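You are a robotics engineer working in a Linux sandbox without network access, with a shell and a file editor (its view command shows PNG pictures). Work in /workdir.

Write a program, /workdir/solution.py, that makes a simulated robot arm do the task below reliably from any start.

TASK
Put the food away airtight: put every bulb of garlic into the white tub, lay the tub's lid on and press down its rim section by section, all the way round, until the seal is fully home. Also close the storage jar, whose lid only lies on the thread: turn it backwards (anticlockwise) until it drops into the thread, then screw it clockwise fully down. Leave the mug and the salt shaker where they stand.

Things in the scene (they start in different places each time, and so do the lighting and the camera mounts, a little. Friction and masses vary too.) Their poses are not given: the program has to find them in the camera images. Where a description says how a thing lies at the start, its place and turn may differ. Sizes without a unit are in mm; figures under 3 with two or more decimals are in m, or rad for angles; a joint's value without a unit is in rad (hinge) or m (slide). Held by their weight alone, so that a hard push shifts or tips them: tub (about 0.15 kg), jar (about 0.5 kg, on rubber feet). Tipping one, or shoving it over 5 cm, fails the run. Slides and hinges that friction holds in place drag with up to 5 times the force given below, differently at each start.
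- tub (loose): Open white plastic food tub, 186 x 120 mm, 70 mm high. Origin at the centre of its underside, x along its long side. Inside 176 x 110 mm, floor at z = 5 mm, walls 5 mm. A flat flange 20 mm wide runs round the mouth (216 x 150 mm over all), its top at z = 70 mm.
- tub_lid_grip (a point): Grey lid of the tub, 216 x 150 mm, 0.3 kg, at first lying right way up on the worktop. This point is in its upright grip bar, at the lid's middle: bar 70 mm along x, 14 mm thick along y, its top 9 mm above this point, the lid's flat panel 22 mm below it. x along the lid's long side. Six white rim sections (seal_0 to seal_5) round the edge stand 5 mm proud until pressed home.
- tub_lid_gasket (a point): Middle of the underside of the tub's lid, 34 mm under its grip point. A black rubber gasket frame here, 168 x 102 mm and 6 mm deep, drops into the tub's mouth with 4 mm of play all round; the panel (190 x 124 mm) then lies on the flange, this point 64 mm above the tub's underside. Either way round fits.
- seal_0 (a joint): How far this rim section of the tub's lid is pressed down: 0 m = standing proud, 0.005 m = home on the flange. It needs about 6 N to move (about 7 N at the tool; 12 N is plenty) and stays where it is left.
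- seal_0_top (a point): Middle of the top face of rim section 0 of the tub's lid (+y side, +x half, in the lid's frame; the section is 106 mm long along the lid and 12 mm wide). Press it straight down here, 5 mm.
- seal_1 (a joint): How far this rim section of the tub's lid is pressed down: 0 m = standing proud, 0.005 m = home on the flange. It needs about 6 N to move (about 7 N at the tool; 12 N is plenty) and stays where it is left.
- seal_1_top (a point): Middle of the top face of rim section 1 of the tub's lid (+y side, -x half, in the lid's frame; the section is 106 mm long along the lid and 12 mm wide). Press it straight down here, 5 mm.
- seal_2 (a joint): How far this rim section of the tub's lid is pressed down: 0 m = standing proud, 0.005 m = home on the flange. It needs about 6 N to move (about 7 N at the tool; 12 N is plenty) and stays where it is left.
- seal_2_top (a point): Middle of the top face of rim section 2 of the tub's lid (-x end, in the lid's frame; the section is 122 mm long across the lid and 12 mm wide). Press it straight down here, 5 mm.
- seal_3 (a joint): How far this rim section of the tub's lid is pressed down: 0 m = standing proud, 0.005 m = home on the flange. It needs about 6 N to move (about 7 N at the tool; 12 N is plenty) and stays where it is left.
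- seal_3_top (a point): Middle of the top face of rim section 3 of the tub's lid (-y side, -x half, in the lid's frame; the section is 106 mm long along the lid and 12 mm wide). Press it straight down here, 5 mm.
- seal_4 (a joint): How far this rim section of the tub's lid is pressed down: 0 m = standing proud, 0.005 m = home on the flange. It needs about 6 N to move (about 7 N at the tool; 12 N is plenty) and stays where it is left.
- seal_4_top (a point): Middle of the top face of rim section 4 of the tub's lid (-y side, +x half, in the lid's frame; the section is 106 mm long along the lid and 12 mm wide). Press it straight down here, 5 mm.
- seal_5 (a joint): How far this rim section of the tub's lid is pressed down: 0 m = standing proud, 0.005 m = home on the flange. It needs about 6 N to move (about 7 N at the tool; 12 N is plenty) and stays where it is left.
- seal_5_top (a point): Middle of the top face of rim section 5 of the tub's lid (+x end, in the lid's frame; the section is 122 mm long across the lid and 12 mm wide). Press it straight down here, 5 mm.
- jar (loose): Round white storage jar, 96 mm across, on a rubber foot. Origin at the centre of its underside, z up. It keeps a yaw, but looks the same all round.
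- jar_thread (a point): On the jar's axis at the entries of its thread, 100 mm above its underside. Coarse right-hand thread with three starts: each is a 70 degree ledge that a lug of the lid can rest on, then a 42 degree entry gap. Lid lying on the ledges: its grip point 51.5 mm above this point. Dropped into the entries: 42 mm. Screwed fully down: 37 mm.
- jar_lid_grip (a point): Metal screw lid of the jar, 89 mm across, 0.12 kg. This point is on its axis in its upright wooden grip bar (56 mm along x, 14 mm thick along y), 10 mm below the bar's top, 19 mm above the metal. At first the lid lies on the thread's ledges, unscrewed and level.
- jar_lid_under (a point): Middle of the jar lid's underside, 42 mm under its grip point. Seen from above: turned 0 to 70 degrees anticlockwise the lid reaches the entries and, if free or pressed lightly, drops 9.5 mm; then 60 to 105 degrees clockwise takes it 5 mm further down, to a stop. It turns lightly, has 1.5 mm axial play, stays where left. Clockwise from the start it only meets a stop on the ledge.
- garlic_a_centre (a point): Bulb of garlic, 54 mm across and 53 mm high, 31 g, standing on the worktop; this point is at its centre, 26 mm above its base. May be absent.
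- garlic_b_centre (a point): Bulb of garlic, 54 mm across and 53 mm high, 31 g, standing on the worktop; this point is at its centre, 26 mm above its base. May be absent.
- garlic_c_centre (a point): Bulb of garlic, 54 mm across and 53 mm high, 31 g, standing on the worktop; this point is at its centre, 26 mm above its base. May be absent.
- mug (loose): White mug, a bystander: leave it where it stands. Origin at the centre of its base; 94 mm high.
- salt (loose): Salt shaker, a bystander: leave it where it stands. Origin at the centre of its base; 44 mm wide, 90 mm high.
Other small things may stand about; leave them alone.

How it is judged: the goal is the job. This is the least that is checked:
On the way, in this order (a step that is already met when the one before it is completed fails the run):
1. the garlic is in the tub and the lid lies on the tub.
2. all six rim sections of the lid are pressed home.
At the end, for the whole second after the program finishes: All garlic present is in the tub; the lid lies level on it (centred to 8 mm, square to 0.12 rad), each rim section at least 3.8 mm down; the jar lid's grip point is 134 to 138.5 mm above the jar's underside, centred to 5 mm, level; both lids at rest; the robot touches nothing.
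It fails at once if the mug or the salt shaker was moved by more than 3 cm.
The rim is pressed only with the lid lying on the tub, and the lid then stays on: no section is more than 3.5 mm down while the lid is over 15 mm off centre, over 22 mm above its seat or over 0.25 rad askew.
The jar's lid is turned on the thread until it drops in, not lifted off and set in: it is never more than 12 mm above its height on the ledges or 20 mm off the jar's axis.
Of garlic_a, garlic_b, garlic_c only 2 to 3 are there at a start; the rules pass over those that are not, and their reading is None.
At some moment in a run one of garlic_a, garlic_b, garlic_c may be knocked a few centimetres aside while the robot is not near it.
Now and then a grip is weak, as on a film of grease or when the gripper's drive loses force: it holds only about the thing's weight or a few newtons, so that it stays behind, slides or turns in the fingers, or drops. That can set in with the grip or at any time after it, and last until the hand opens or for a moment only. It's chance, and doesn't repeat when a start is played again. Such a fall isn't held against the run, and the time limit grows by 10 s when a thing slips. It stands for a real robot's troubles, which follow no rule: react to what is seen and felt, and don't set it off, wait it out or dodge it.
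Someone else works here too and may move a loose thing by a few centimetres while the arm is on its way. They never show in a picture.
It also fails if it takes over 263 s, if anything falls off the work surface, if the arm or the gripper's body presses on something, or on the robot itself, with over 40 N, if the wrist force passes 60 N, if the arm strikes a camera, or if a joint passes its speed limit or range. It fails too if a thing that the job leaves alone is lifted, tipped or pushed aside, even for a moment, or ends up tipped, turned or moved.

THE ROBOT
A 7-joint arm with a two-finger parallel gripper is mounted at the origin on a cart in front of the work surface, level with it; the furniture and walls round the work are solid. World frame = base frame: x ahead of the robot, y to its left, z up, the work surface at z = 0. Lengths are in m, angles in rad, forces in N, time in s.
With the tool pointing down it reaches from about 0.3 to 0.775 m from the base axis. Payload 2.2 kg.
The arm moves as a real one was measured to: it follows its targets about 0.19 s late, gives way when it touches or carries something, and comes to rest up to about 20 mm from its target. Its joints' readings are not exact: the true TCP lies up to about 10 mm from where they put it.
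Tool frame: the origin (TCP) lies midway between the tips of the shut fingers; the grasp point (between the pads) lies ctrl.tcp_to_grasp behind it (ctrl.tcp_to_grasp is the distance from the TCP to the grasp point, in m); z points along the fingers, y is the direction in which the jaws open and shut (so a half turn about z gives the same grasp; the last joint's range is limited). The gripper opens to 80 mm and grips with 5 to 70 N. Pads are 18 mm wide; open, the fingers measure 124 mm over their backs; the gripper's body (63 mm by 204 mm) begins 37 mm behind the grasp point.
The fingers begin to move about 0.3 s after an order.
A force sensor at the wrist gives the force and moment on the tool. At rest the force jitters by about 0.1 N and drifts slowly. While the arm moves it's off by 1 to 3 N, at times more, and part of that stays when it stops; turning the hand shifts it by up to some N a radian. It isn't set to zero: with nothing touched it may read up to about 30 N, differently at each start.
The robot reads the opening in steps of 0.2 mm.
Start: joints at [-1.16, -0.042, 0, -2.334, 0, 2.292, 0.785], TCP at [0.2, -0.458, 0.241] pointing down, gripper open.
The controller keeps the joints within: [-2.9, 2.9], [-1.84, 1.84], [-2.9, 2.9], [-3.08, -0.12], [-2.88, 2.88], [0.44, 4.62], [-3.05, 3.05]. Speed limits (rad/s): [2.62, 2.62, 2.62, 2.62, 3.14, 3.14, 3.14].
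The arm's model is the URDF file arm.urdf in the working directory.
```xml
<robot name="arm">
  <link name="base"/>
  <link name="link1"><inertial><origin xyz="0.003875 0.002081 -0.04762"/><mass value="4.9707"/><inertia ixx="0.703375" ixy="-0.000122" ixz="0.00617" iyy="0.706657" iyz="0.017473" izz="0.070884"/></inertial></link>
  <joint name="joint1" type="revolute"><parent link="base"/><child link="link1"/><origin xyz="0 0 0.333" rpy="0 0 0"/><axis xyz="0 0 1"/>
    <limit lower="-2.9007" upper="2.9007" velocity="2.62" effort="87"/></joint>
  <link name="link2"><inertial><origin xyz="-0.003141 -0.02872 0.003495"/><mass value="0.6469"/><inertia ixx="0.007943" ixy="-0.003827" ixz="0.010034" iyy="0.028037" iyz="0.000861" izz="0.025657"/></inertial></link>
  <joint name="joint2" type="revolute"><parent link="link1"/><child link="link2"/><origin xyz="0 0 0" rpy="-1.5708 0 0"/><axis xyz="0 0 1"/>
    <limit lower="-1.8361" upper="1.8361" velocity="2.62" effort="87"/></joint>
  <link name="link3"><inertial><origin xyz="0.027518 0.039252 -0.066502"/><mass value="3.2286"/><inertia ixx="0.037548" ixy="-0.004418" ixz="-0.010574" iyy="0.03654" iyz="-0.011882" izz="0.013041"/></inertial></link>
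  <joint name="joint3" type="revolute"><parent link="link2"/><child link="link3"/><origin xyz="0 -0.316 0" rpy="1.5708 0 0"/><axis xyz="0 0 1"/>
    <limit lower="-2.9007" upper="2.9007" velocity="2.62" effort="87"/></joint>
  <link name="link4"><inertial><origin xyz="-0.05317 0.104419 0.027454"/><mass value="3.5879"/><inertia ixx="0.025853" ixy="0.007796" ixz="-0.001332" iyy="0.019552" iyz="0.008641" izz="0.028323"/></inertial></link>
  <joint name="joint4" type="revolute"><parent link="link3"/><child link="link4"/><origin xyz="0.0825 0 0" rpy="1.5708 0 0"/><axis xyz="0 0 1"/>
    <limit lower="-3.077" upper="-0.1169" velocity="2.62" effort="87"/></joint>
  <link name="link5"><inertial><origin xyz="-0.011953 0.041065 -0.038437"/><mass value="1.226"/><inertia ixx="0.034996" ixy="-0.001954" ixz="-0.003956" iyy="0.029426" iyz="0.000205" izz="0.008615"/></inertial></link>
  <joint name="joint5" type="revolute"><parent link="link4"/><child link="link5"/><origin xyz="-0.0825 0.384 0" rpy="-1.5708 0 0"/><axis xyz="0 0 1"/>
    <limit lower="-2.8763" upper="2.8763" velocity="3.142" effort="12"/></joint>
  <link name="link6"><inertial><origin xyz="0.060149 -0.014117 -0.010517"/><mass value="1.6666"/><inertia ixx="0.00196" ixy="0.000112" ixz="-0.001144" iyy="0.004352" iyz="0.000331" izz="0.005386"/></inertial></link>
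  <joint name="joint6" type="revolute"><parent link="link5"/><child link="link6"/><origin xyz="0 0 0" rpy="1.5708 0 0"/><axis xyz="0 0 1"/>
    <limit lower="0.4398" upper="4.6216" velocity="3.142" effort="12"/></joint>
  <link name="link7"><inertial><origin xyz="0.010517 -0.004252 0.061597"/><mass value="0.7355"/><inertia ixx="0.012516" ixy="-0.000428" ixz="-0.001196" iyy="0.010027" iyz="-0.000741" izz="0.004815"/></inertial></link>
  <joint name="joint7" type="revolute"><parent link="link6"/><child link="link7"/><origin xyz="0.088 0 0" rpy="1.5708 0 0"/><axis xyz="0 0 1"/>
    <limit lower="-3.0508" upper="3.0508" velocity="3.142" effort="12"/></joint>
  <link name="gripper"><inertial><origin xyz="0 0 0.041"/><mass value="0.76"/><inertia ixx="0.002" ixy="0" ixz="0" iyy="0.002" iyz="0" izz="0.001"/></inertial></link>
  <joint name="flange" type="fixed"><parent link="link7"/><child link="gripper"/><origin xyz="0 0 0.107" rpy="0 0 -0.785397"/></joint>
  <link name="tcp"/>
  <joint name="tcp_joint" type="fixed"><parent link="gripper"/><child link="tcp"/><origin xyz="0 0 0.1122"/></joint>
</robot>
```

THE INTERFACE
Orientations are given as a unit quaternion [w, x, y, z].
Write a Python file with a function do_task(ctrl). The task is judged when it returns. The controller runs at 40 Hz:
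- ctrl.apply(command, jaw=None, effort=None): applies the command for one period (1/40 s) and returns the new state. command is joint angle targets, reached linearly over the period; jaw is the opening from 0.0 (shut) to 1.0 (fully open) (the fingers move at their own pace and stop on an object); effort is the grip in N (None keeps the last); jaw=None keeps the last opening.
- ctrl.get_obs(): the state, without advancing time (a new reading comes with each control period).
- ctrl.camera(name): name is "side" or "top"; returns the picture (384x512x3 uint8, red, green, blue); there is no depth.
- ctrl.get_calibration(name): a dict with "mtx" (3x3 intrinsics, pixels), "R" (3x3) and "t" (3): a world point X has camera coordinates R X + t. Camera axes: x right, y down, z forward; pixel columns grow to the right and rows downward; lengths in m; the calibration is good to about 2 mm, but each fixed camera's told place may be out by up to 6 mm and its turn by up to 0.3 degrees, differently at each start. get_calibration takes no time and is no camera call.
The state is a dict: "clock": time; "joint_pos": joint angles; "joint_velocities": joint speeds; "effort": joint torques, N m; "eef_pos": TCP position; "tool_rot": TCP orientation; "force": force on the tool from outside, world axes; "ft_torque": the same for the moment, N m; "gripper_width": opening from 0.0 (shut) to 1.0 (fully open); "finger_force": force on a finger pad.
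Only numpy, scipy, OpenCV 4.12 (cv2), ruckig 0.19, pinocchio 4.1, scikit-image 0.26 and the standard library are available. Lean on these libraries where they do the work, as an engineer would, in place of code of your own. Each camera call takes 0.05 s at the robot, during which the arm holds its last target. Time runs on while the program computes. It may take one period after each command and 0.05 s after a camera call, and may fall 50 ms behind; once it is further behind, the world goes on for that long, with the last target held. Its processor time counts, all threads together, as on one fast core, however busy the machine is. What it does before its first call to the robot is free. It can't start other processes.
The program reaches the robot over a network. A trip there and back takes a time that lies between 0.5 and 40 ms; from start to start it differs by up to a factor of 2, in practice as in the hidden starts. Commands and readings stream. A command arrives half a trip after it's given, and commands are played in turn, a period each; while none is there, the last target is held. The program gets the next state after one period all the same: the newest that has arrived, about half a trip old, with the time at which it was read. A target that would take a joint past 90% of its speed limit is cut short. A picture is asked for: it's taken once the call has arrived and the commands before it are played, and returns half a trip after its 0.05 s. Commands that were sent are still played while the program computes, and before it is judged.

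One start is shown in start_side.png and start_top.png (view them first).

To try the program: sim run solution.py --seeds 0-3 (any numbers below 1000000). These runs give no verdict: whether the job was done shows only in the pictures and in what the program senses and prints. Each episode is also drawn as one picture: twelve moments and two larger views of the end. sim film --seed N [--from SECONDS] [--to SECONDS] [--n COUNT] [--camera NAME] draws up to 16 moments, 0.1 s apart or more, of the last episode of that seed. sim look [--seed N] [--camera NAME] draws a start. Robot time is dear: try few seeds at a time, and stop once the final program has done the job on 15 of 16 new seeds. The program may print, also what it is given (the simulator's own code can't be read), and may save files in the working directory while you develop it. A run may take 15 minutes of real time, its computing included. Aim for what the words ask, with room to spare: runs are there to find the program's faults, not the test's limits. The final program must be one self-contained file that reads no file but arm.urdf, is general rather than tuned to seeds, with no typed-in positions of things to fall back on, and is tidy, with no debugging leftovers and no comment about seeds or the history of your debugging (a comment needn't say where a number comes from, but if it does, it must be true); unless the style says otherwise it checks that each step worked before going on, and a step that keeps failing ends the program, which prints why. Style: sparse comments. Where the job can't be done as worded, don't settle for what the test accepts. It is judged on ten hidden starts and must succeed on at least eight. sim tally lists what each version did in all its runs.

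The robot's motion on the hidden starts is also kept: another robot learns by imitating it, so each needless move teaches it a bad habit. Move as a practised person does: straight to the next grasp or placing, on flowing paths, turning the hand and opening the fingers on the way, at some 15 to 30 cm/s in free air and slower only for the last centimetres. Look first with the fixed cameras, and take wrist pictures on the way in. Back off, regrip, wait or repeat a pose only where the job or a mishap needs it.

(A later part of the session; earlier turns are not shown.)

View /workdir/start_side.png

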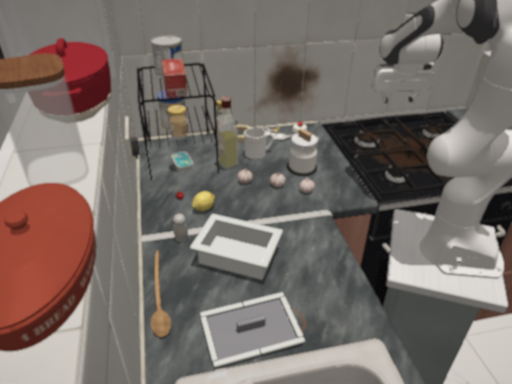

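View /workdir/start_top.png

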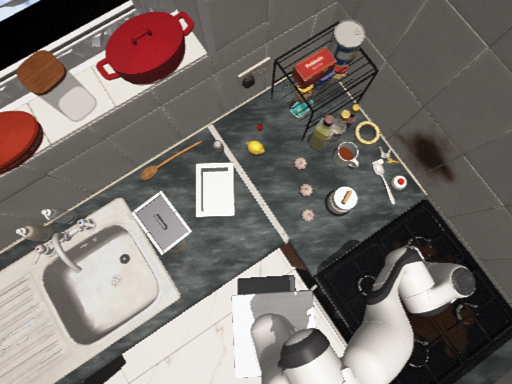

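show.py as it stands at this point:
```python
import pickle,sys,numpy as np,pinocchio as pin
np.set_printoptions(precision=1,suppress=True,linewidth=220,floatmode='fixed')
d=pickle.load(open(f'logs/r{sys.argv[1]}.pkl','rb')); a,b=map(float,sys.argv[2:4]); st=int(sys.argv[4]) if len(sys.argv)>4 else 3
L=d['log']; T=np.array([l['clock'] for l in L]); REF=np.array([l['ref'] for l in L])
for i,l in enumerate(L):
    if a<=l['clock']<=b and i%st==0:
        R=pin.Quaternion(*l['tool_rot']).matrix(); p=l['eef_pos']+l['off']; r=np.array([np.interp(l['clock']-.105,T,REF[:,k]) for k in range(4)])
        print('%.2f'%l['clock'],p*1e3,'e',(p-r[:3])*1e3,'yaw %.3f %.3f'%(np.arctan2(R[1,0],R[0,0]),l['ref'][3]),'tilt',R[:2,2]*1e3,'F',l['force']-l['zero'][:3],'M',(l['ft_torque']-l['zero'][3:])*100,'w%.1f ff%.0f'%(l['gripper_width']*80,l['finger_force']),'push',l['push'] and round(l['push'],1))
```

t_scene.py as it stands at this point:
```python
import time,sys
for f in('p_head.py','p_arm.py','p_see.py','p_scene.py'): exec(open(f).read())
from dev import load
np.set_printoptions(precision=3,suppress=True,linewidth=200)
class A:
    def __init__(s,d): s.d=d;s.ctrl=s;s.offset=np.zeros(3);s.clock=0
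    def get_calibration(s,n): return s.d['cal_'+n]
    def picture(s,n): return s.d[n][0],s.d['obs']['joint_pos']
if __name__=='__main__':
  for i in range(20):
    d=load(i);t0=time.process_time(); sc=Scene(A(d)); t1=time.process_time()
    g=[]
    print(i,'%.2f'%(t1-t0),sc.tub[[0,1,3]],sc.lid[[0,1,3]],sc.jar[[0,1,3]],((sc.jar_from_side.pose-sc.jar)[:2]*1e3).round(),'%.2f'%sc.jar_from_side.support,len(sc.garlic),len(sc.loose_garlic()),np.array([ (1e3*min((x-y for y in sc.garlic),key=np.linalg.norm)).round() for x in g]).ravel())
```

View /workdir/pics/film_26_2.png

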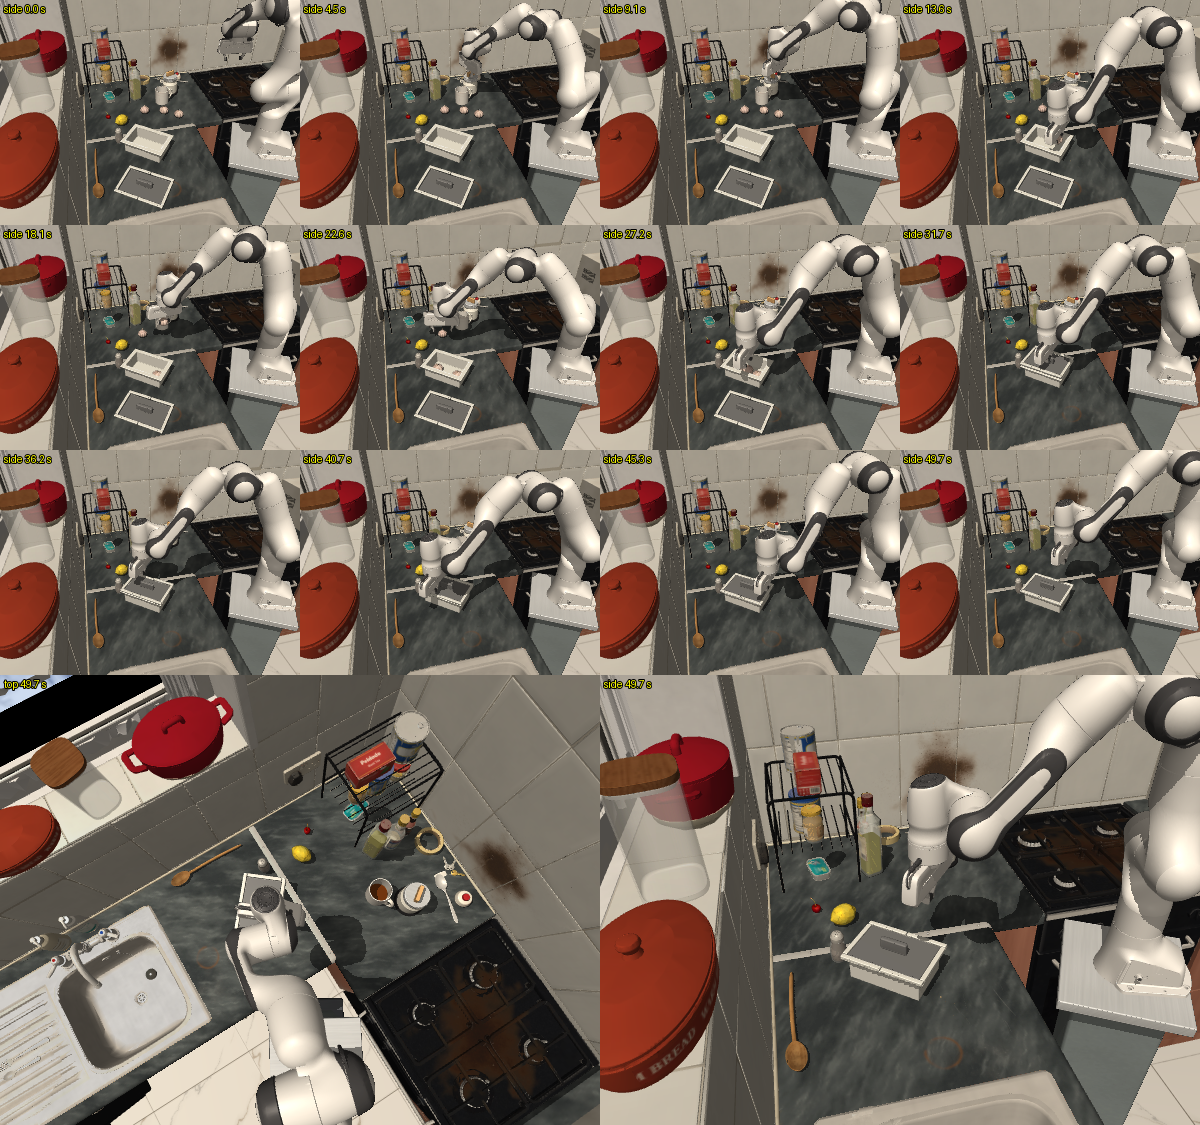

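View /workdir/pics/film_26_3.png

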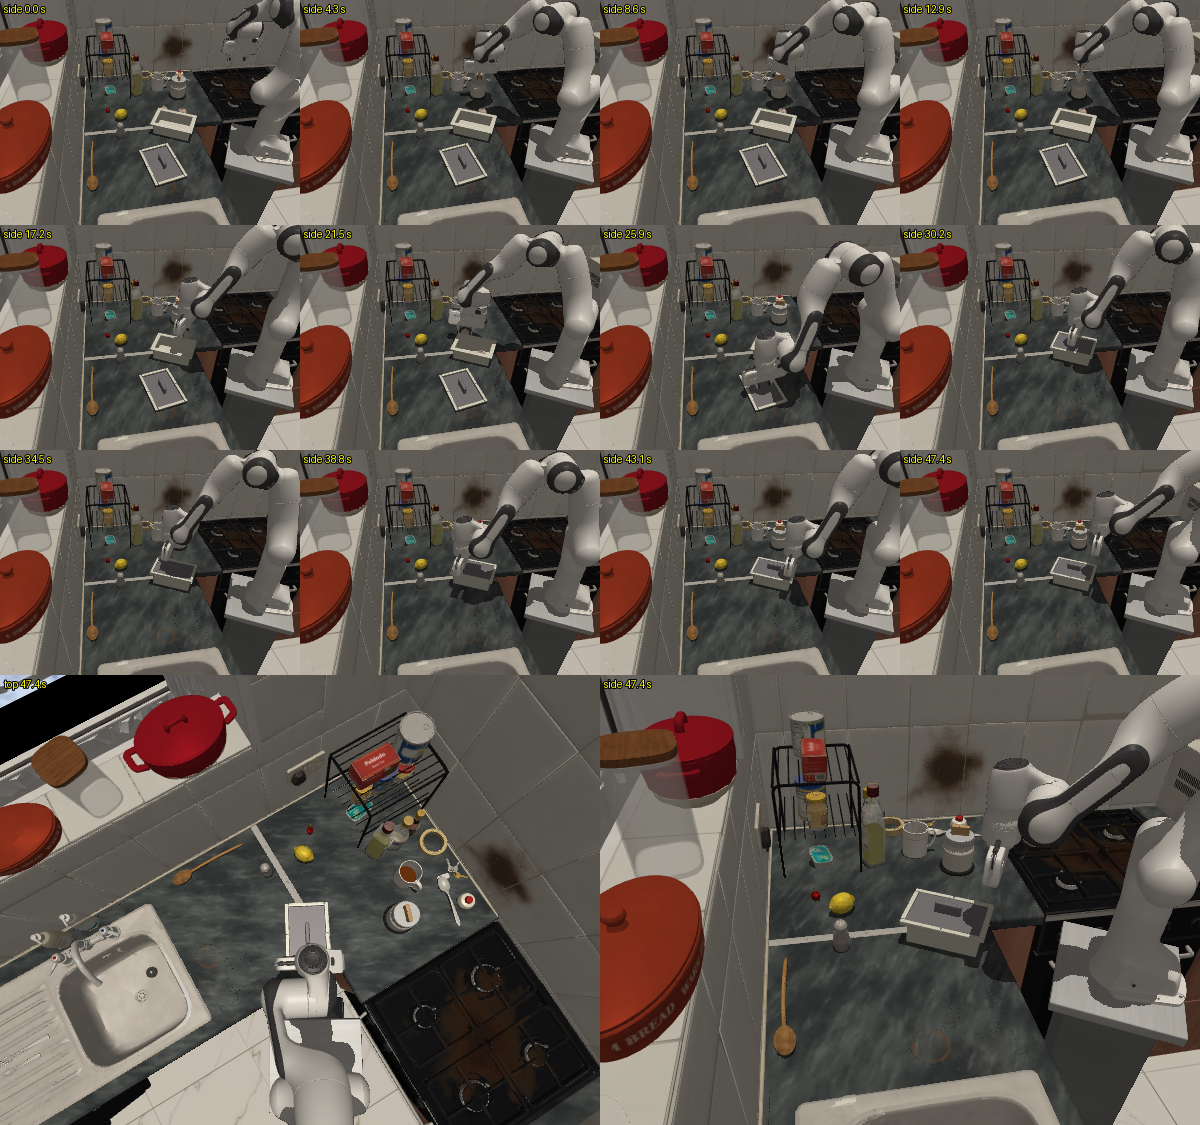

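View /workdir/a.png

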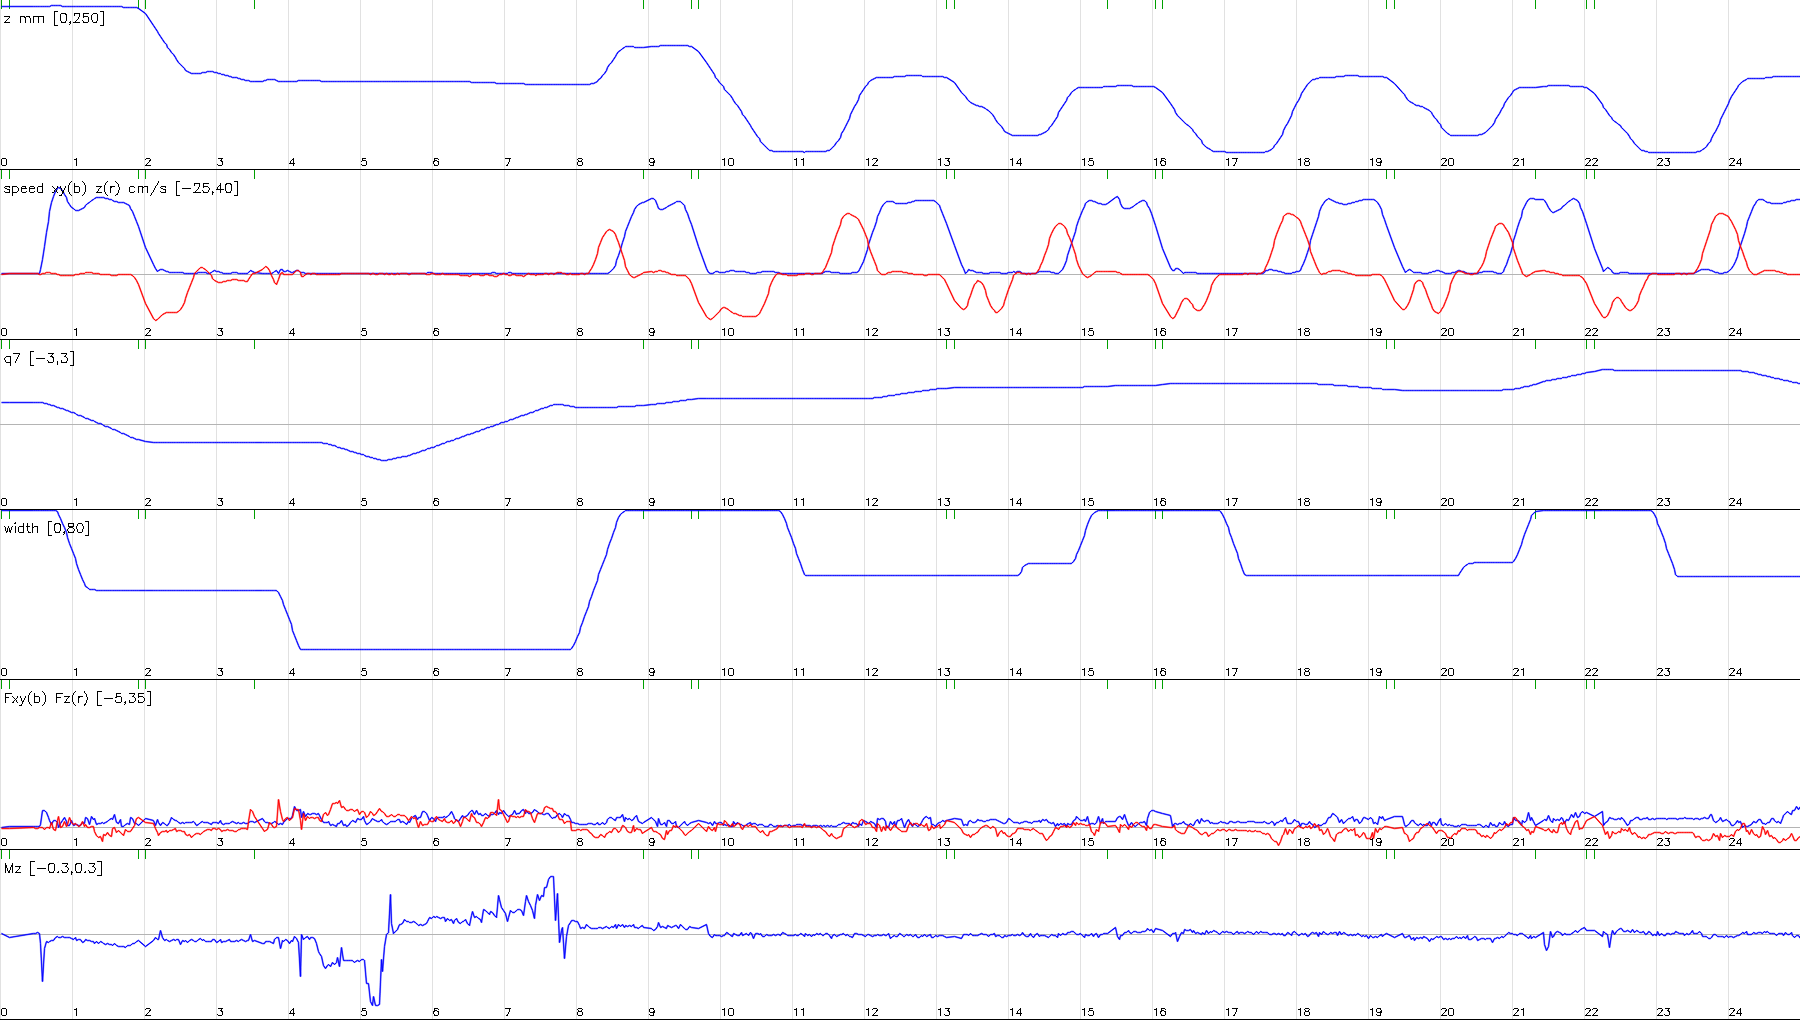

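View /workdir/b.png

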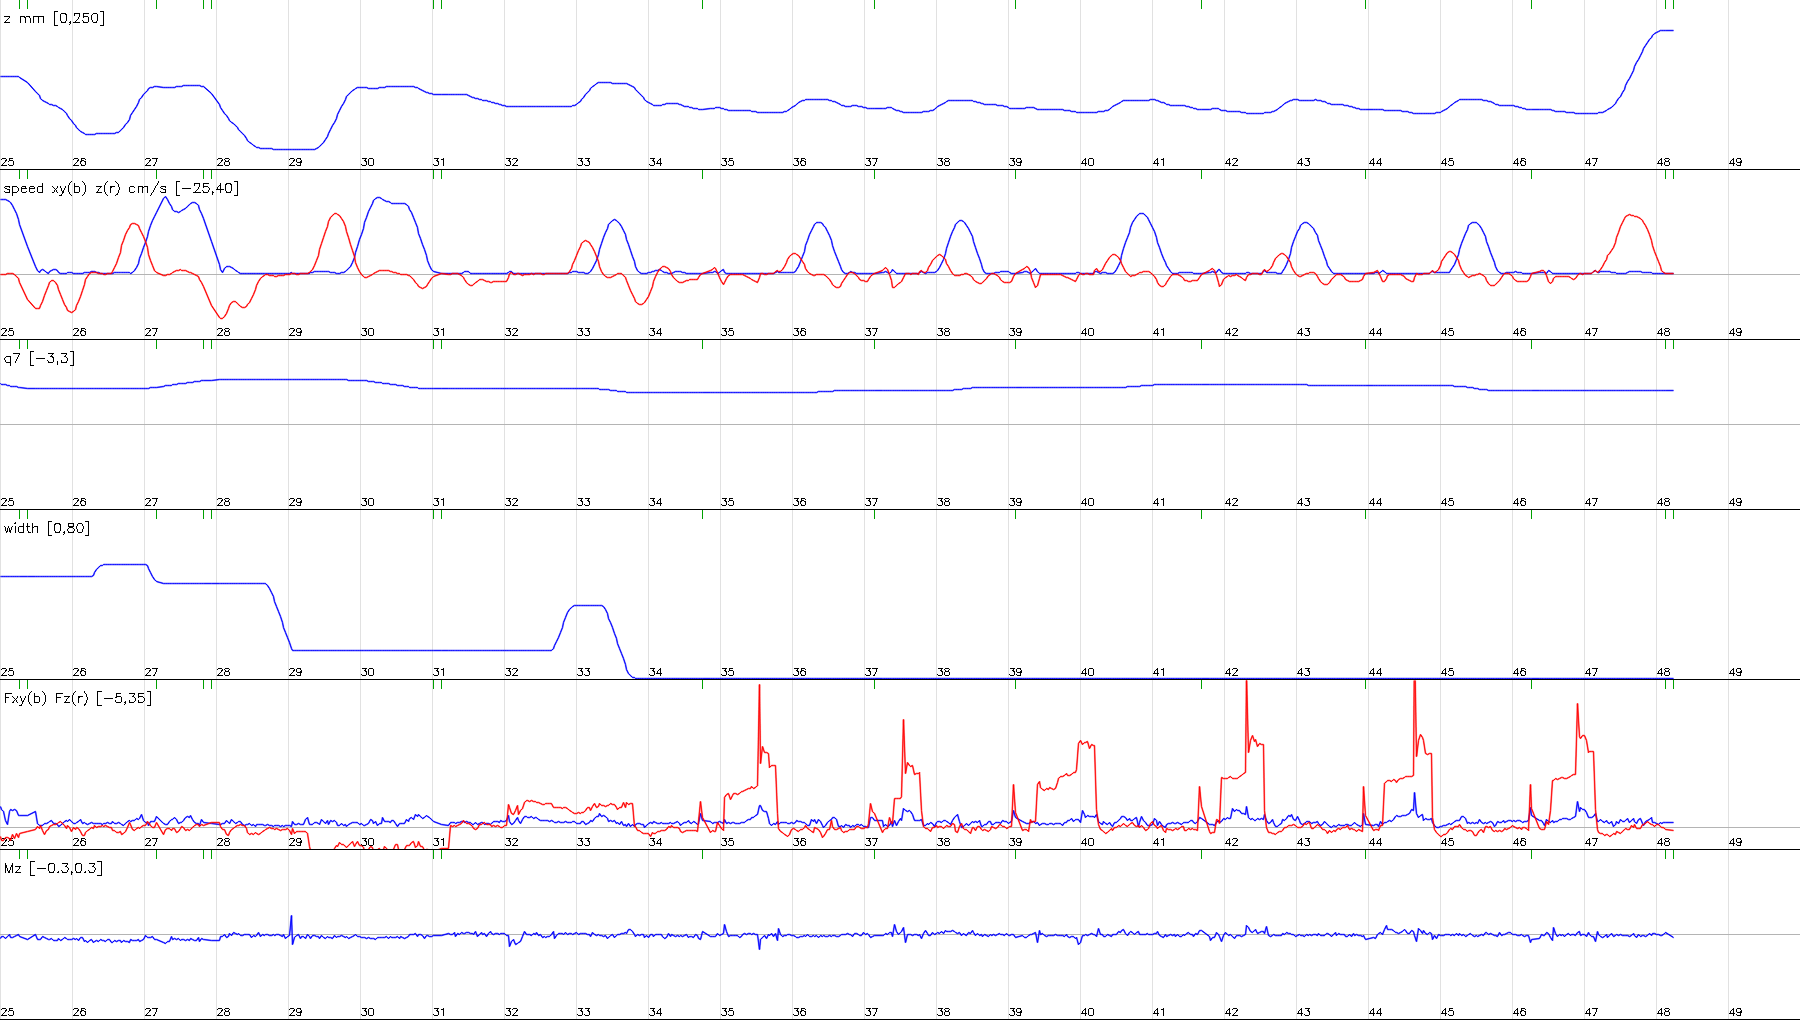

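```bash
cd /workdir; python show.py 2 0 1.1 1 | cut -c1-100; cat > id4.py <<'E'
import pickle,numpy as np,pinocchio as pin
np.set_printoptions(precision=3,suppress=True,linewidth=200)
M=pin.buildModelFromUrdf('arm.urdf'); D=M.createData(); F=M.getFrameId('gripper')
from scipy.signal import lfilter
from scipy.optimize import least_squares
for s in (1,2,3):
    L=pickle.load(open(f'logs/r{s}.pkl','rb'))['log']
    t=np.array([l['clock'] for l in L]);C=np.array([l['cmd'] for l in L]);Q=np.array([l['joint_pos'] for l in L]);V=np.array([l['joint_velocities'] for l in L]);E=np.array([l['effort'] for l in L])
    A=np.gradient(V,t,axis=0); T=np.array([pin.rnea(M,D,q,v,a).copy() for q,v,a in zip(Q,V,A)]); G=np.array([pin.computeGeneralizedGravity(M,D,q).copy() for q in Q])
    free=np.array([l['push'] is None for l in L])&(t>12.5)&(t<26)
    out=[]
    for j in range(7):
        m=(np.abs(V[:,j])>.012)&free
        X=np.c_[np.sign(V[:,j]),np.ones(len(t)),V[:,j],A[:,j]][m]; y=(E-T)[m,j]
        out.append(np.linalg.lstsq(X,y,rcond=None)[0] if m.sum()>8 else np.zeros(4))
    print(s);print(np.array(out).T)
    gap=np.where(np.diff(t)>.03)[0]; tc=np.insert(t,gap+1,t[gap+1]-.025); Cc=np.insert(C,gap+1,C[gap],axis=0)
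    Js=np.array([pin.computeFrameJacobian(M,D,q,F,pin.LOCAL_WORLD_ALIGNED).copy() for q in Q]); tt=np.arange(0,t[-1],.002)
    K=np.diag([40,30,50,25,35,25,10])+np.einsum('nij,i,nik->njk',Js,np.r_[[400]*3,[15]*3],Js)
    def fit(p,pr=False):
        Cf=np.stack([np.interp(tt-p[0],tc,Cc[:,j]) for j in range(7)],1); a=np.exp(-.002/max(p[1],1e-4)); Cf=lfilter([1-a],[1,-a],Cf-Cf[0],axis=0)+Cf[0]
        Cd=np.stack([np.interp(t,tt,Cf[:,j]) for j in range(7)],1)
        Dm=np.diag(p[2:9])+np.einsum('nij,i,nik->njk',Js,np.r_[[p[9]]*3,[2]*3],Js)
        r=(np.einsum('njk,nk->nj',K,Cd-Q)-np.einsum('njk,nk->nj',Dm,V)-(E-G))[free]; return (r-r.mean(0)).ravel()
    r=least_squares(fit,[.07,.03,4,6,5,5,3,2,1,37],diff_step=1e-2); print(r.x,np.std(r.fun))
E
python id4.py
cat > t_jar.py <<'E'
from t_scene import *
def model(d): return [Edge(e.points-[0,0,d],e.normals,e.weight,e.facing,e.channel) for e in JAR]+JAR_FROM_SIDE[-1:]
for i in range(20):
    sc=Scene(A(load(i))); print(i,[(round(f.support,2),((f.pose-sc.jar)[:2]*1e3).round()) for f in (fit([sc.side],model(d),sc.jar,reaches=(4,3,1.5)) for d in (0,.005,.0095,.0145))])
E
OMP_NUM_THREADS=1 python t_jar.py | sed 's/np.float64//g; s/array//g'
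```

```text
0.02 [ 199.6 -458.3  240.5] e [-0.0 -0.0  0.0] yaw -1.160 -1.160 tilt [-0.6  1.3] F [ 0.1  0.1 -0.1]
0.12 [ 199.6 -458.3  240.5] e [-0.0 -0.0 -0.0] yaw -1.160 -1.160 tilt [-0.2  0.5] F [ 0.2 -0.2 -0.0]
0.47 [ 199.0 -456.8  240.7] e [-1.2  1.3  0.2] yaw -1.160 -1.156 tilt [ 2.2 -5.1] F [ 0.3 -0.1  0.1]
0.49 [ 199.0 -456.8  240.7] e [-1.2  1.3  0.2] yaw -1.160 -1.112 tilt [ 2.2 -5.1] F [ 0.1 -0.2 -0.1]
0.52 [ 199.0 -456.8  240.7] e [-1.3  1.3  0.2] yaw -1.160 -1.096 tilt [ 2.2 -5.1] F [-0.0 -0.2 -0.2]
0.54 [ 199.0 -456.8  240.7] e [-1.4  1.3  0.2] yaw -1.160 -1.077 tilt [ 2.2 -5.1] F [ 0.1 -0.2  0.1]
0.57 [ 199.0 -456.7  240.7] e [-1.3  1.3  0.2] yaw -1.160 -1.055 tilt [ 2.2 -5.0] F [-0.7 -0.4  0.1]
0.59 [ 199.8 -456.3  240.7] e [-6.9  0.1  0.2] yaw -1.151 -1.031 tilt [ 1.8 -4.1] F [-4.1 -0.9  0.2]
0.62 [ 201.7 -455.8  240.7] e [-9.0 -0.3  0.2] yaw -1.131 -1.004 tilt [ 1.4 -3.1] F [-4.1 -0.2 -0.4]
0.64 [ 204.9 -454.9  240.8] e [-9.1 -0.4  0.3] yaw -1.105 -0.974 tilt [ 1.1 -2.4] F [-3.7  0.4  0.1]
0.67 [ 209.4 -453.8  240.9] e [-8.5 -0.3  0.4] yaw -1.077 -0.942 tilt [ 0.9 -1.9] F [-2.2  1.0  0.0]
0.69 [ 214.8 -452.5  241.1] e [-7.4 -0.1  0.5] yaw -1.046 -0.909 tilt [ 0.8 -1.7] F [-1.6  0.2 -0.2]
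0.72 [ 221.1 -451.0  241.2] e [-6.0  0.2  0.6] yaw -1.013 -0.873 tilt [ 0.8 -1.5] F [-0.9 -0.2  1.2]
0.74 [ 228.1 -449.2  241.2] e [-4.3  0.6  0.7] yaw -0.978 -0.837 tilt [ 0.8 -1.5] F [-1.6 -0.6 -0.4]
0.77 [ 235.6 -447.3  241.3] e [-2.5  1.0  0.8] yaw -0.942 -0.800 tilt [ 0.9 -1.6] F [-0.5 -1.8 -0.7]
0.79 [ 243.4 -445.3  241.3] e [-0.7  1.5  0.8] yaw -0.905 -0.763 tilt [ 0.9 -1.7] F [-0.9 -1.0  1.6]
0.82 [ 251.4 -443.1  241.3] e [0.9 2.0 0.7] yaw -0.868 -0.726 tilt [ 1.0 -1.9] F [ 0.1 -0.0  2.7] M 
0.84 [ 259.4 -440.9  241.2] e [2.3 2.5 0.6] yaw -0.830 -0.689 tilt [ 1.1 -1.9] F [1.0 0.3 0.2] M [ 4
0.87 [ 267.3 -438.8  241.0] e [3.5 3.0 0.5] yaw -0.793 -0.651 tilt [ 1.1 -1.9] F [ 1.7 -0.6  0.4] M 
0.89 [ 274.8 -436.7  240.9] e [4.2 3.3 0.4] yaw -0.756 -0.614 tilt [ 1.1 -1.8] F [ 2.1 -1.3  1.4] M 
0.92 [ 282.1 -434.8  240.7] e [4.7 3.5 0.2] yaw -0.719 -0.577 tilt [ 1.1 -1.7] F [ 1.1 -0.8  0.3] M 
0.94 [ 288.9 -432.9  240.5] e [ 4.8  3.6 -0.0] yaw -0.683 -0.540 tilt [ 1.0 -1.5] F [-0.4  0.4  0.8]
0.97 [ 295.5 -431.2  240.3] e [ 4.6  3.6 -0.2] yaw -0.647 -0.502 tilt [ 0.9 -1.3] F [-0.2  0.6  2.4]
0.99 [ 301.8 -429.6  240.2] e [ 4.2  3.4 -0.4] yaw -0.611 -0.465 tilt [ 0.8 -1.1] F [0.7 1.5 1.3] M 
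1.02 [ 308.0 -428.2  240.0] e [ 3.5  3.1 -0.5] yaw -0.575 -0.428 tilt [ 0.6 -0.8] F [0.5 0.4 0.8] M 
1.04 [ 314.0 -426.8  239.9] e [ 2.8  2.8 -0.6] yaw -0.539 -0.391 tilt [ 0.5 -0.7] F [-0.6  0.3  0.9]
1.07 [ 320.0 -425.5  239.8] e [ 2.0  2.4 -0.7] yaw -0.502 -0.354 tilt [ 0.4 -0.5] F [ 0.1 -0.7  0.9]
1.09 [ 326.0 -424.2  239.8] e [ 1.2  1.9 -0.7] yaw -0.466 -0.316 tilt [ 0.4 -0.4] F [ 0.5 -0.4  0.3]
1
[[ 0.883  1.003  0.     1.089  0.     0.768  0.538]
 [-0.338 -1.107  0.     0.333  0.    -0.163 -0.008]
 [ 0.074  0.348  0.    -0.497  0.     0.038  0.   ]
 [ 0.078  0.029  0.     0.025  0.     0.067  0.035]]
[ 0.087  0.009  4.827  6.344 -5.478  5.385 -3.09   2.194  1.13  38.643] 0.2774678245777869
2
[[ 0.895  1.184  0.768  1.075  0.     0.721  0.532]
 [-0.348 -1.457  0.562  0.545  0.    -0.075  0.004]
 [-0.315 -0.022  5.282 -0.734  0.     0.249 -0.075]
 [ 0.02   0.019 -0.188  0.118  0.     0.078  0.03 ]]
[ 0.099  0.003  4.807  6.902 -0.754  5.328  0.572  2.051  0.998 36.313] 0.1314956797764463
3
[[ 0.931  1.133  0.     0.905  0.755  0.703  0.524]
 [-0.352 -1.089  0.     0.397 -0.057 -0.111  0.015]
 [-0.191  0.123  0.    -0.404 -0.019  0.137 -0.029]
 [ 0.06   0.09   0.     0.079  0.017  0.037  0.033]]
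[ 0.088  0.006  4.911  6.524 -6.786  5.819  2.707  2.202  1.322 35.985] 0.22553781313570131
0 [((0.78), ([ 3., -2.])), ((0.66), ([ 3., -3.])), ((0.47), ([ 2., -3.])), ((0.45), ([ 2., -2.]))]
1 [((0.63), ([ 2., -5.])), ((0.59), ([ 1., -5.])), ((0.84), ([ 1., -4.])), ((0.83), ([ 2., -6.]))]
2 [((0.25), ([ 5., 13.])), ((0.33), ([8., 3.])), ((0.44), ([7., 1.])), ((0.47), ([ 6., -8.]))]
3 [((0.65), ([ 2., -8.])), ((0.69), ([ 2., -8.])), ((0.88), ([ 2., -8.])), ((0.82), ([ 2., -9.]))]
4 [((0.78), ([ 2., -2.])), ((0.81), ([ 3., -3.])), ((0.65), ([ 5., -5.])), ((0.43), ([ 5., -1.]))]
5 [((0.58), ([ 2., -5.])), ((0.59), ([ 2., -5.])), ((0.71), ([ 4., -5.])), ((0.71), ([ 3., -7.]))]
6 [((0.56), ([ 3., -7.])), ((0.73), ([ 1., -7.])), ((0.78), ([ 1., -8.])), ((0.69), ([ 2., -9.]))]
7 [((0.49), ([ 3., -6.])), ((0.59), ([ 4., -6.])), ((0.83), ([ 4., -6.])), ((0.77), ([ 4., -9.]))]
8 [((0.78), ([ 1., -3.])), ((0.67), ([ 1., -5.])), ((0.47), ([ 1., -3.])), ((0.45), ([ 1., -3.]))]
9 [((0.46), ([ 4., -4.])), ((0.57), ([ 6., -4.])), ((0.69), ([ 6., -4.])), ((0.77), ([ 7., -6.]))]
10 [((0.66), ([ 2., -4.])), ((0.65), ([ 3., -4.])), ((0.81), ([ 4., -3.])), ((0.8), ([ 5., -5.]))]
11 [((0.62), ([-0., -7.])), ((0.67), ([ 0., -7.])), ((0.81), ([ 1., -7.])), ((0.82), ([ 1., -8.]))]
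12 [((0.59), ([ 3., -6.])), ((0.65), ([ 4., -6.])), ((0.86), ([ 4., -6.])), ((0.79), ([ 4., -8.]))]
13 [((0.91), ([0., 1.])), ((0.85), ([ 1., -2.])), ((0.59), ([-0.,  0.])), ((0.56), ([-0.,  0.]))]
14 [((0.53), ([ 2., -2.])), ((0.59), ([ 2., -3.])), ((0.68), ([ 2., -3.])), ((0.62), ([ 3., -4.]))]
15 [((0.48), ([ 4., -4.])), ((0.68), ([ 2., -5.])), ((0.78), ([-1., -7.])), ((0.72), ([ 1., -8.]))]
16 [((0.49), ([ 3., -6.])), ((0.67), ([ 2., -6.])), ((0.81), ([ 1., -7.])), ((0.71), ([ 1., -8.]))]
17 [((0.81), ([ 1., -4.])), ((0.83), ([ 2., -7.])), ((0.54), ([ 3., -5.])), ((0.44), ([ 1., -5.]))]
18 [((0.71), ([ 1., -2.])), ((0.71), ([ 3., -4.])), ((0.53), ([ 4., -3.])), ((0.5), ([ 4., -2.]))]
19 [((0.58), ([ 1., -4.])), ((0.62), ([ 1., -4.])), ((0.84), ([ 2., -3.])), ((0.8), ([ 2., -5.]))]
```

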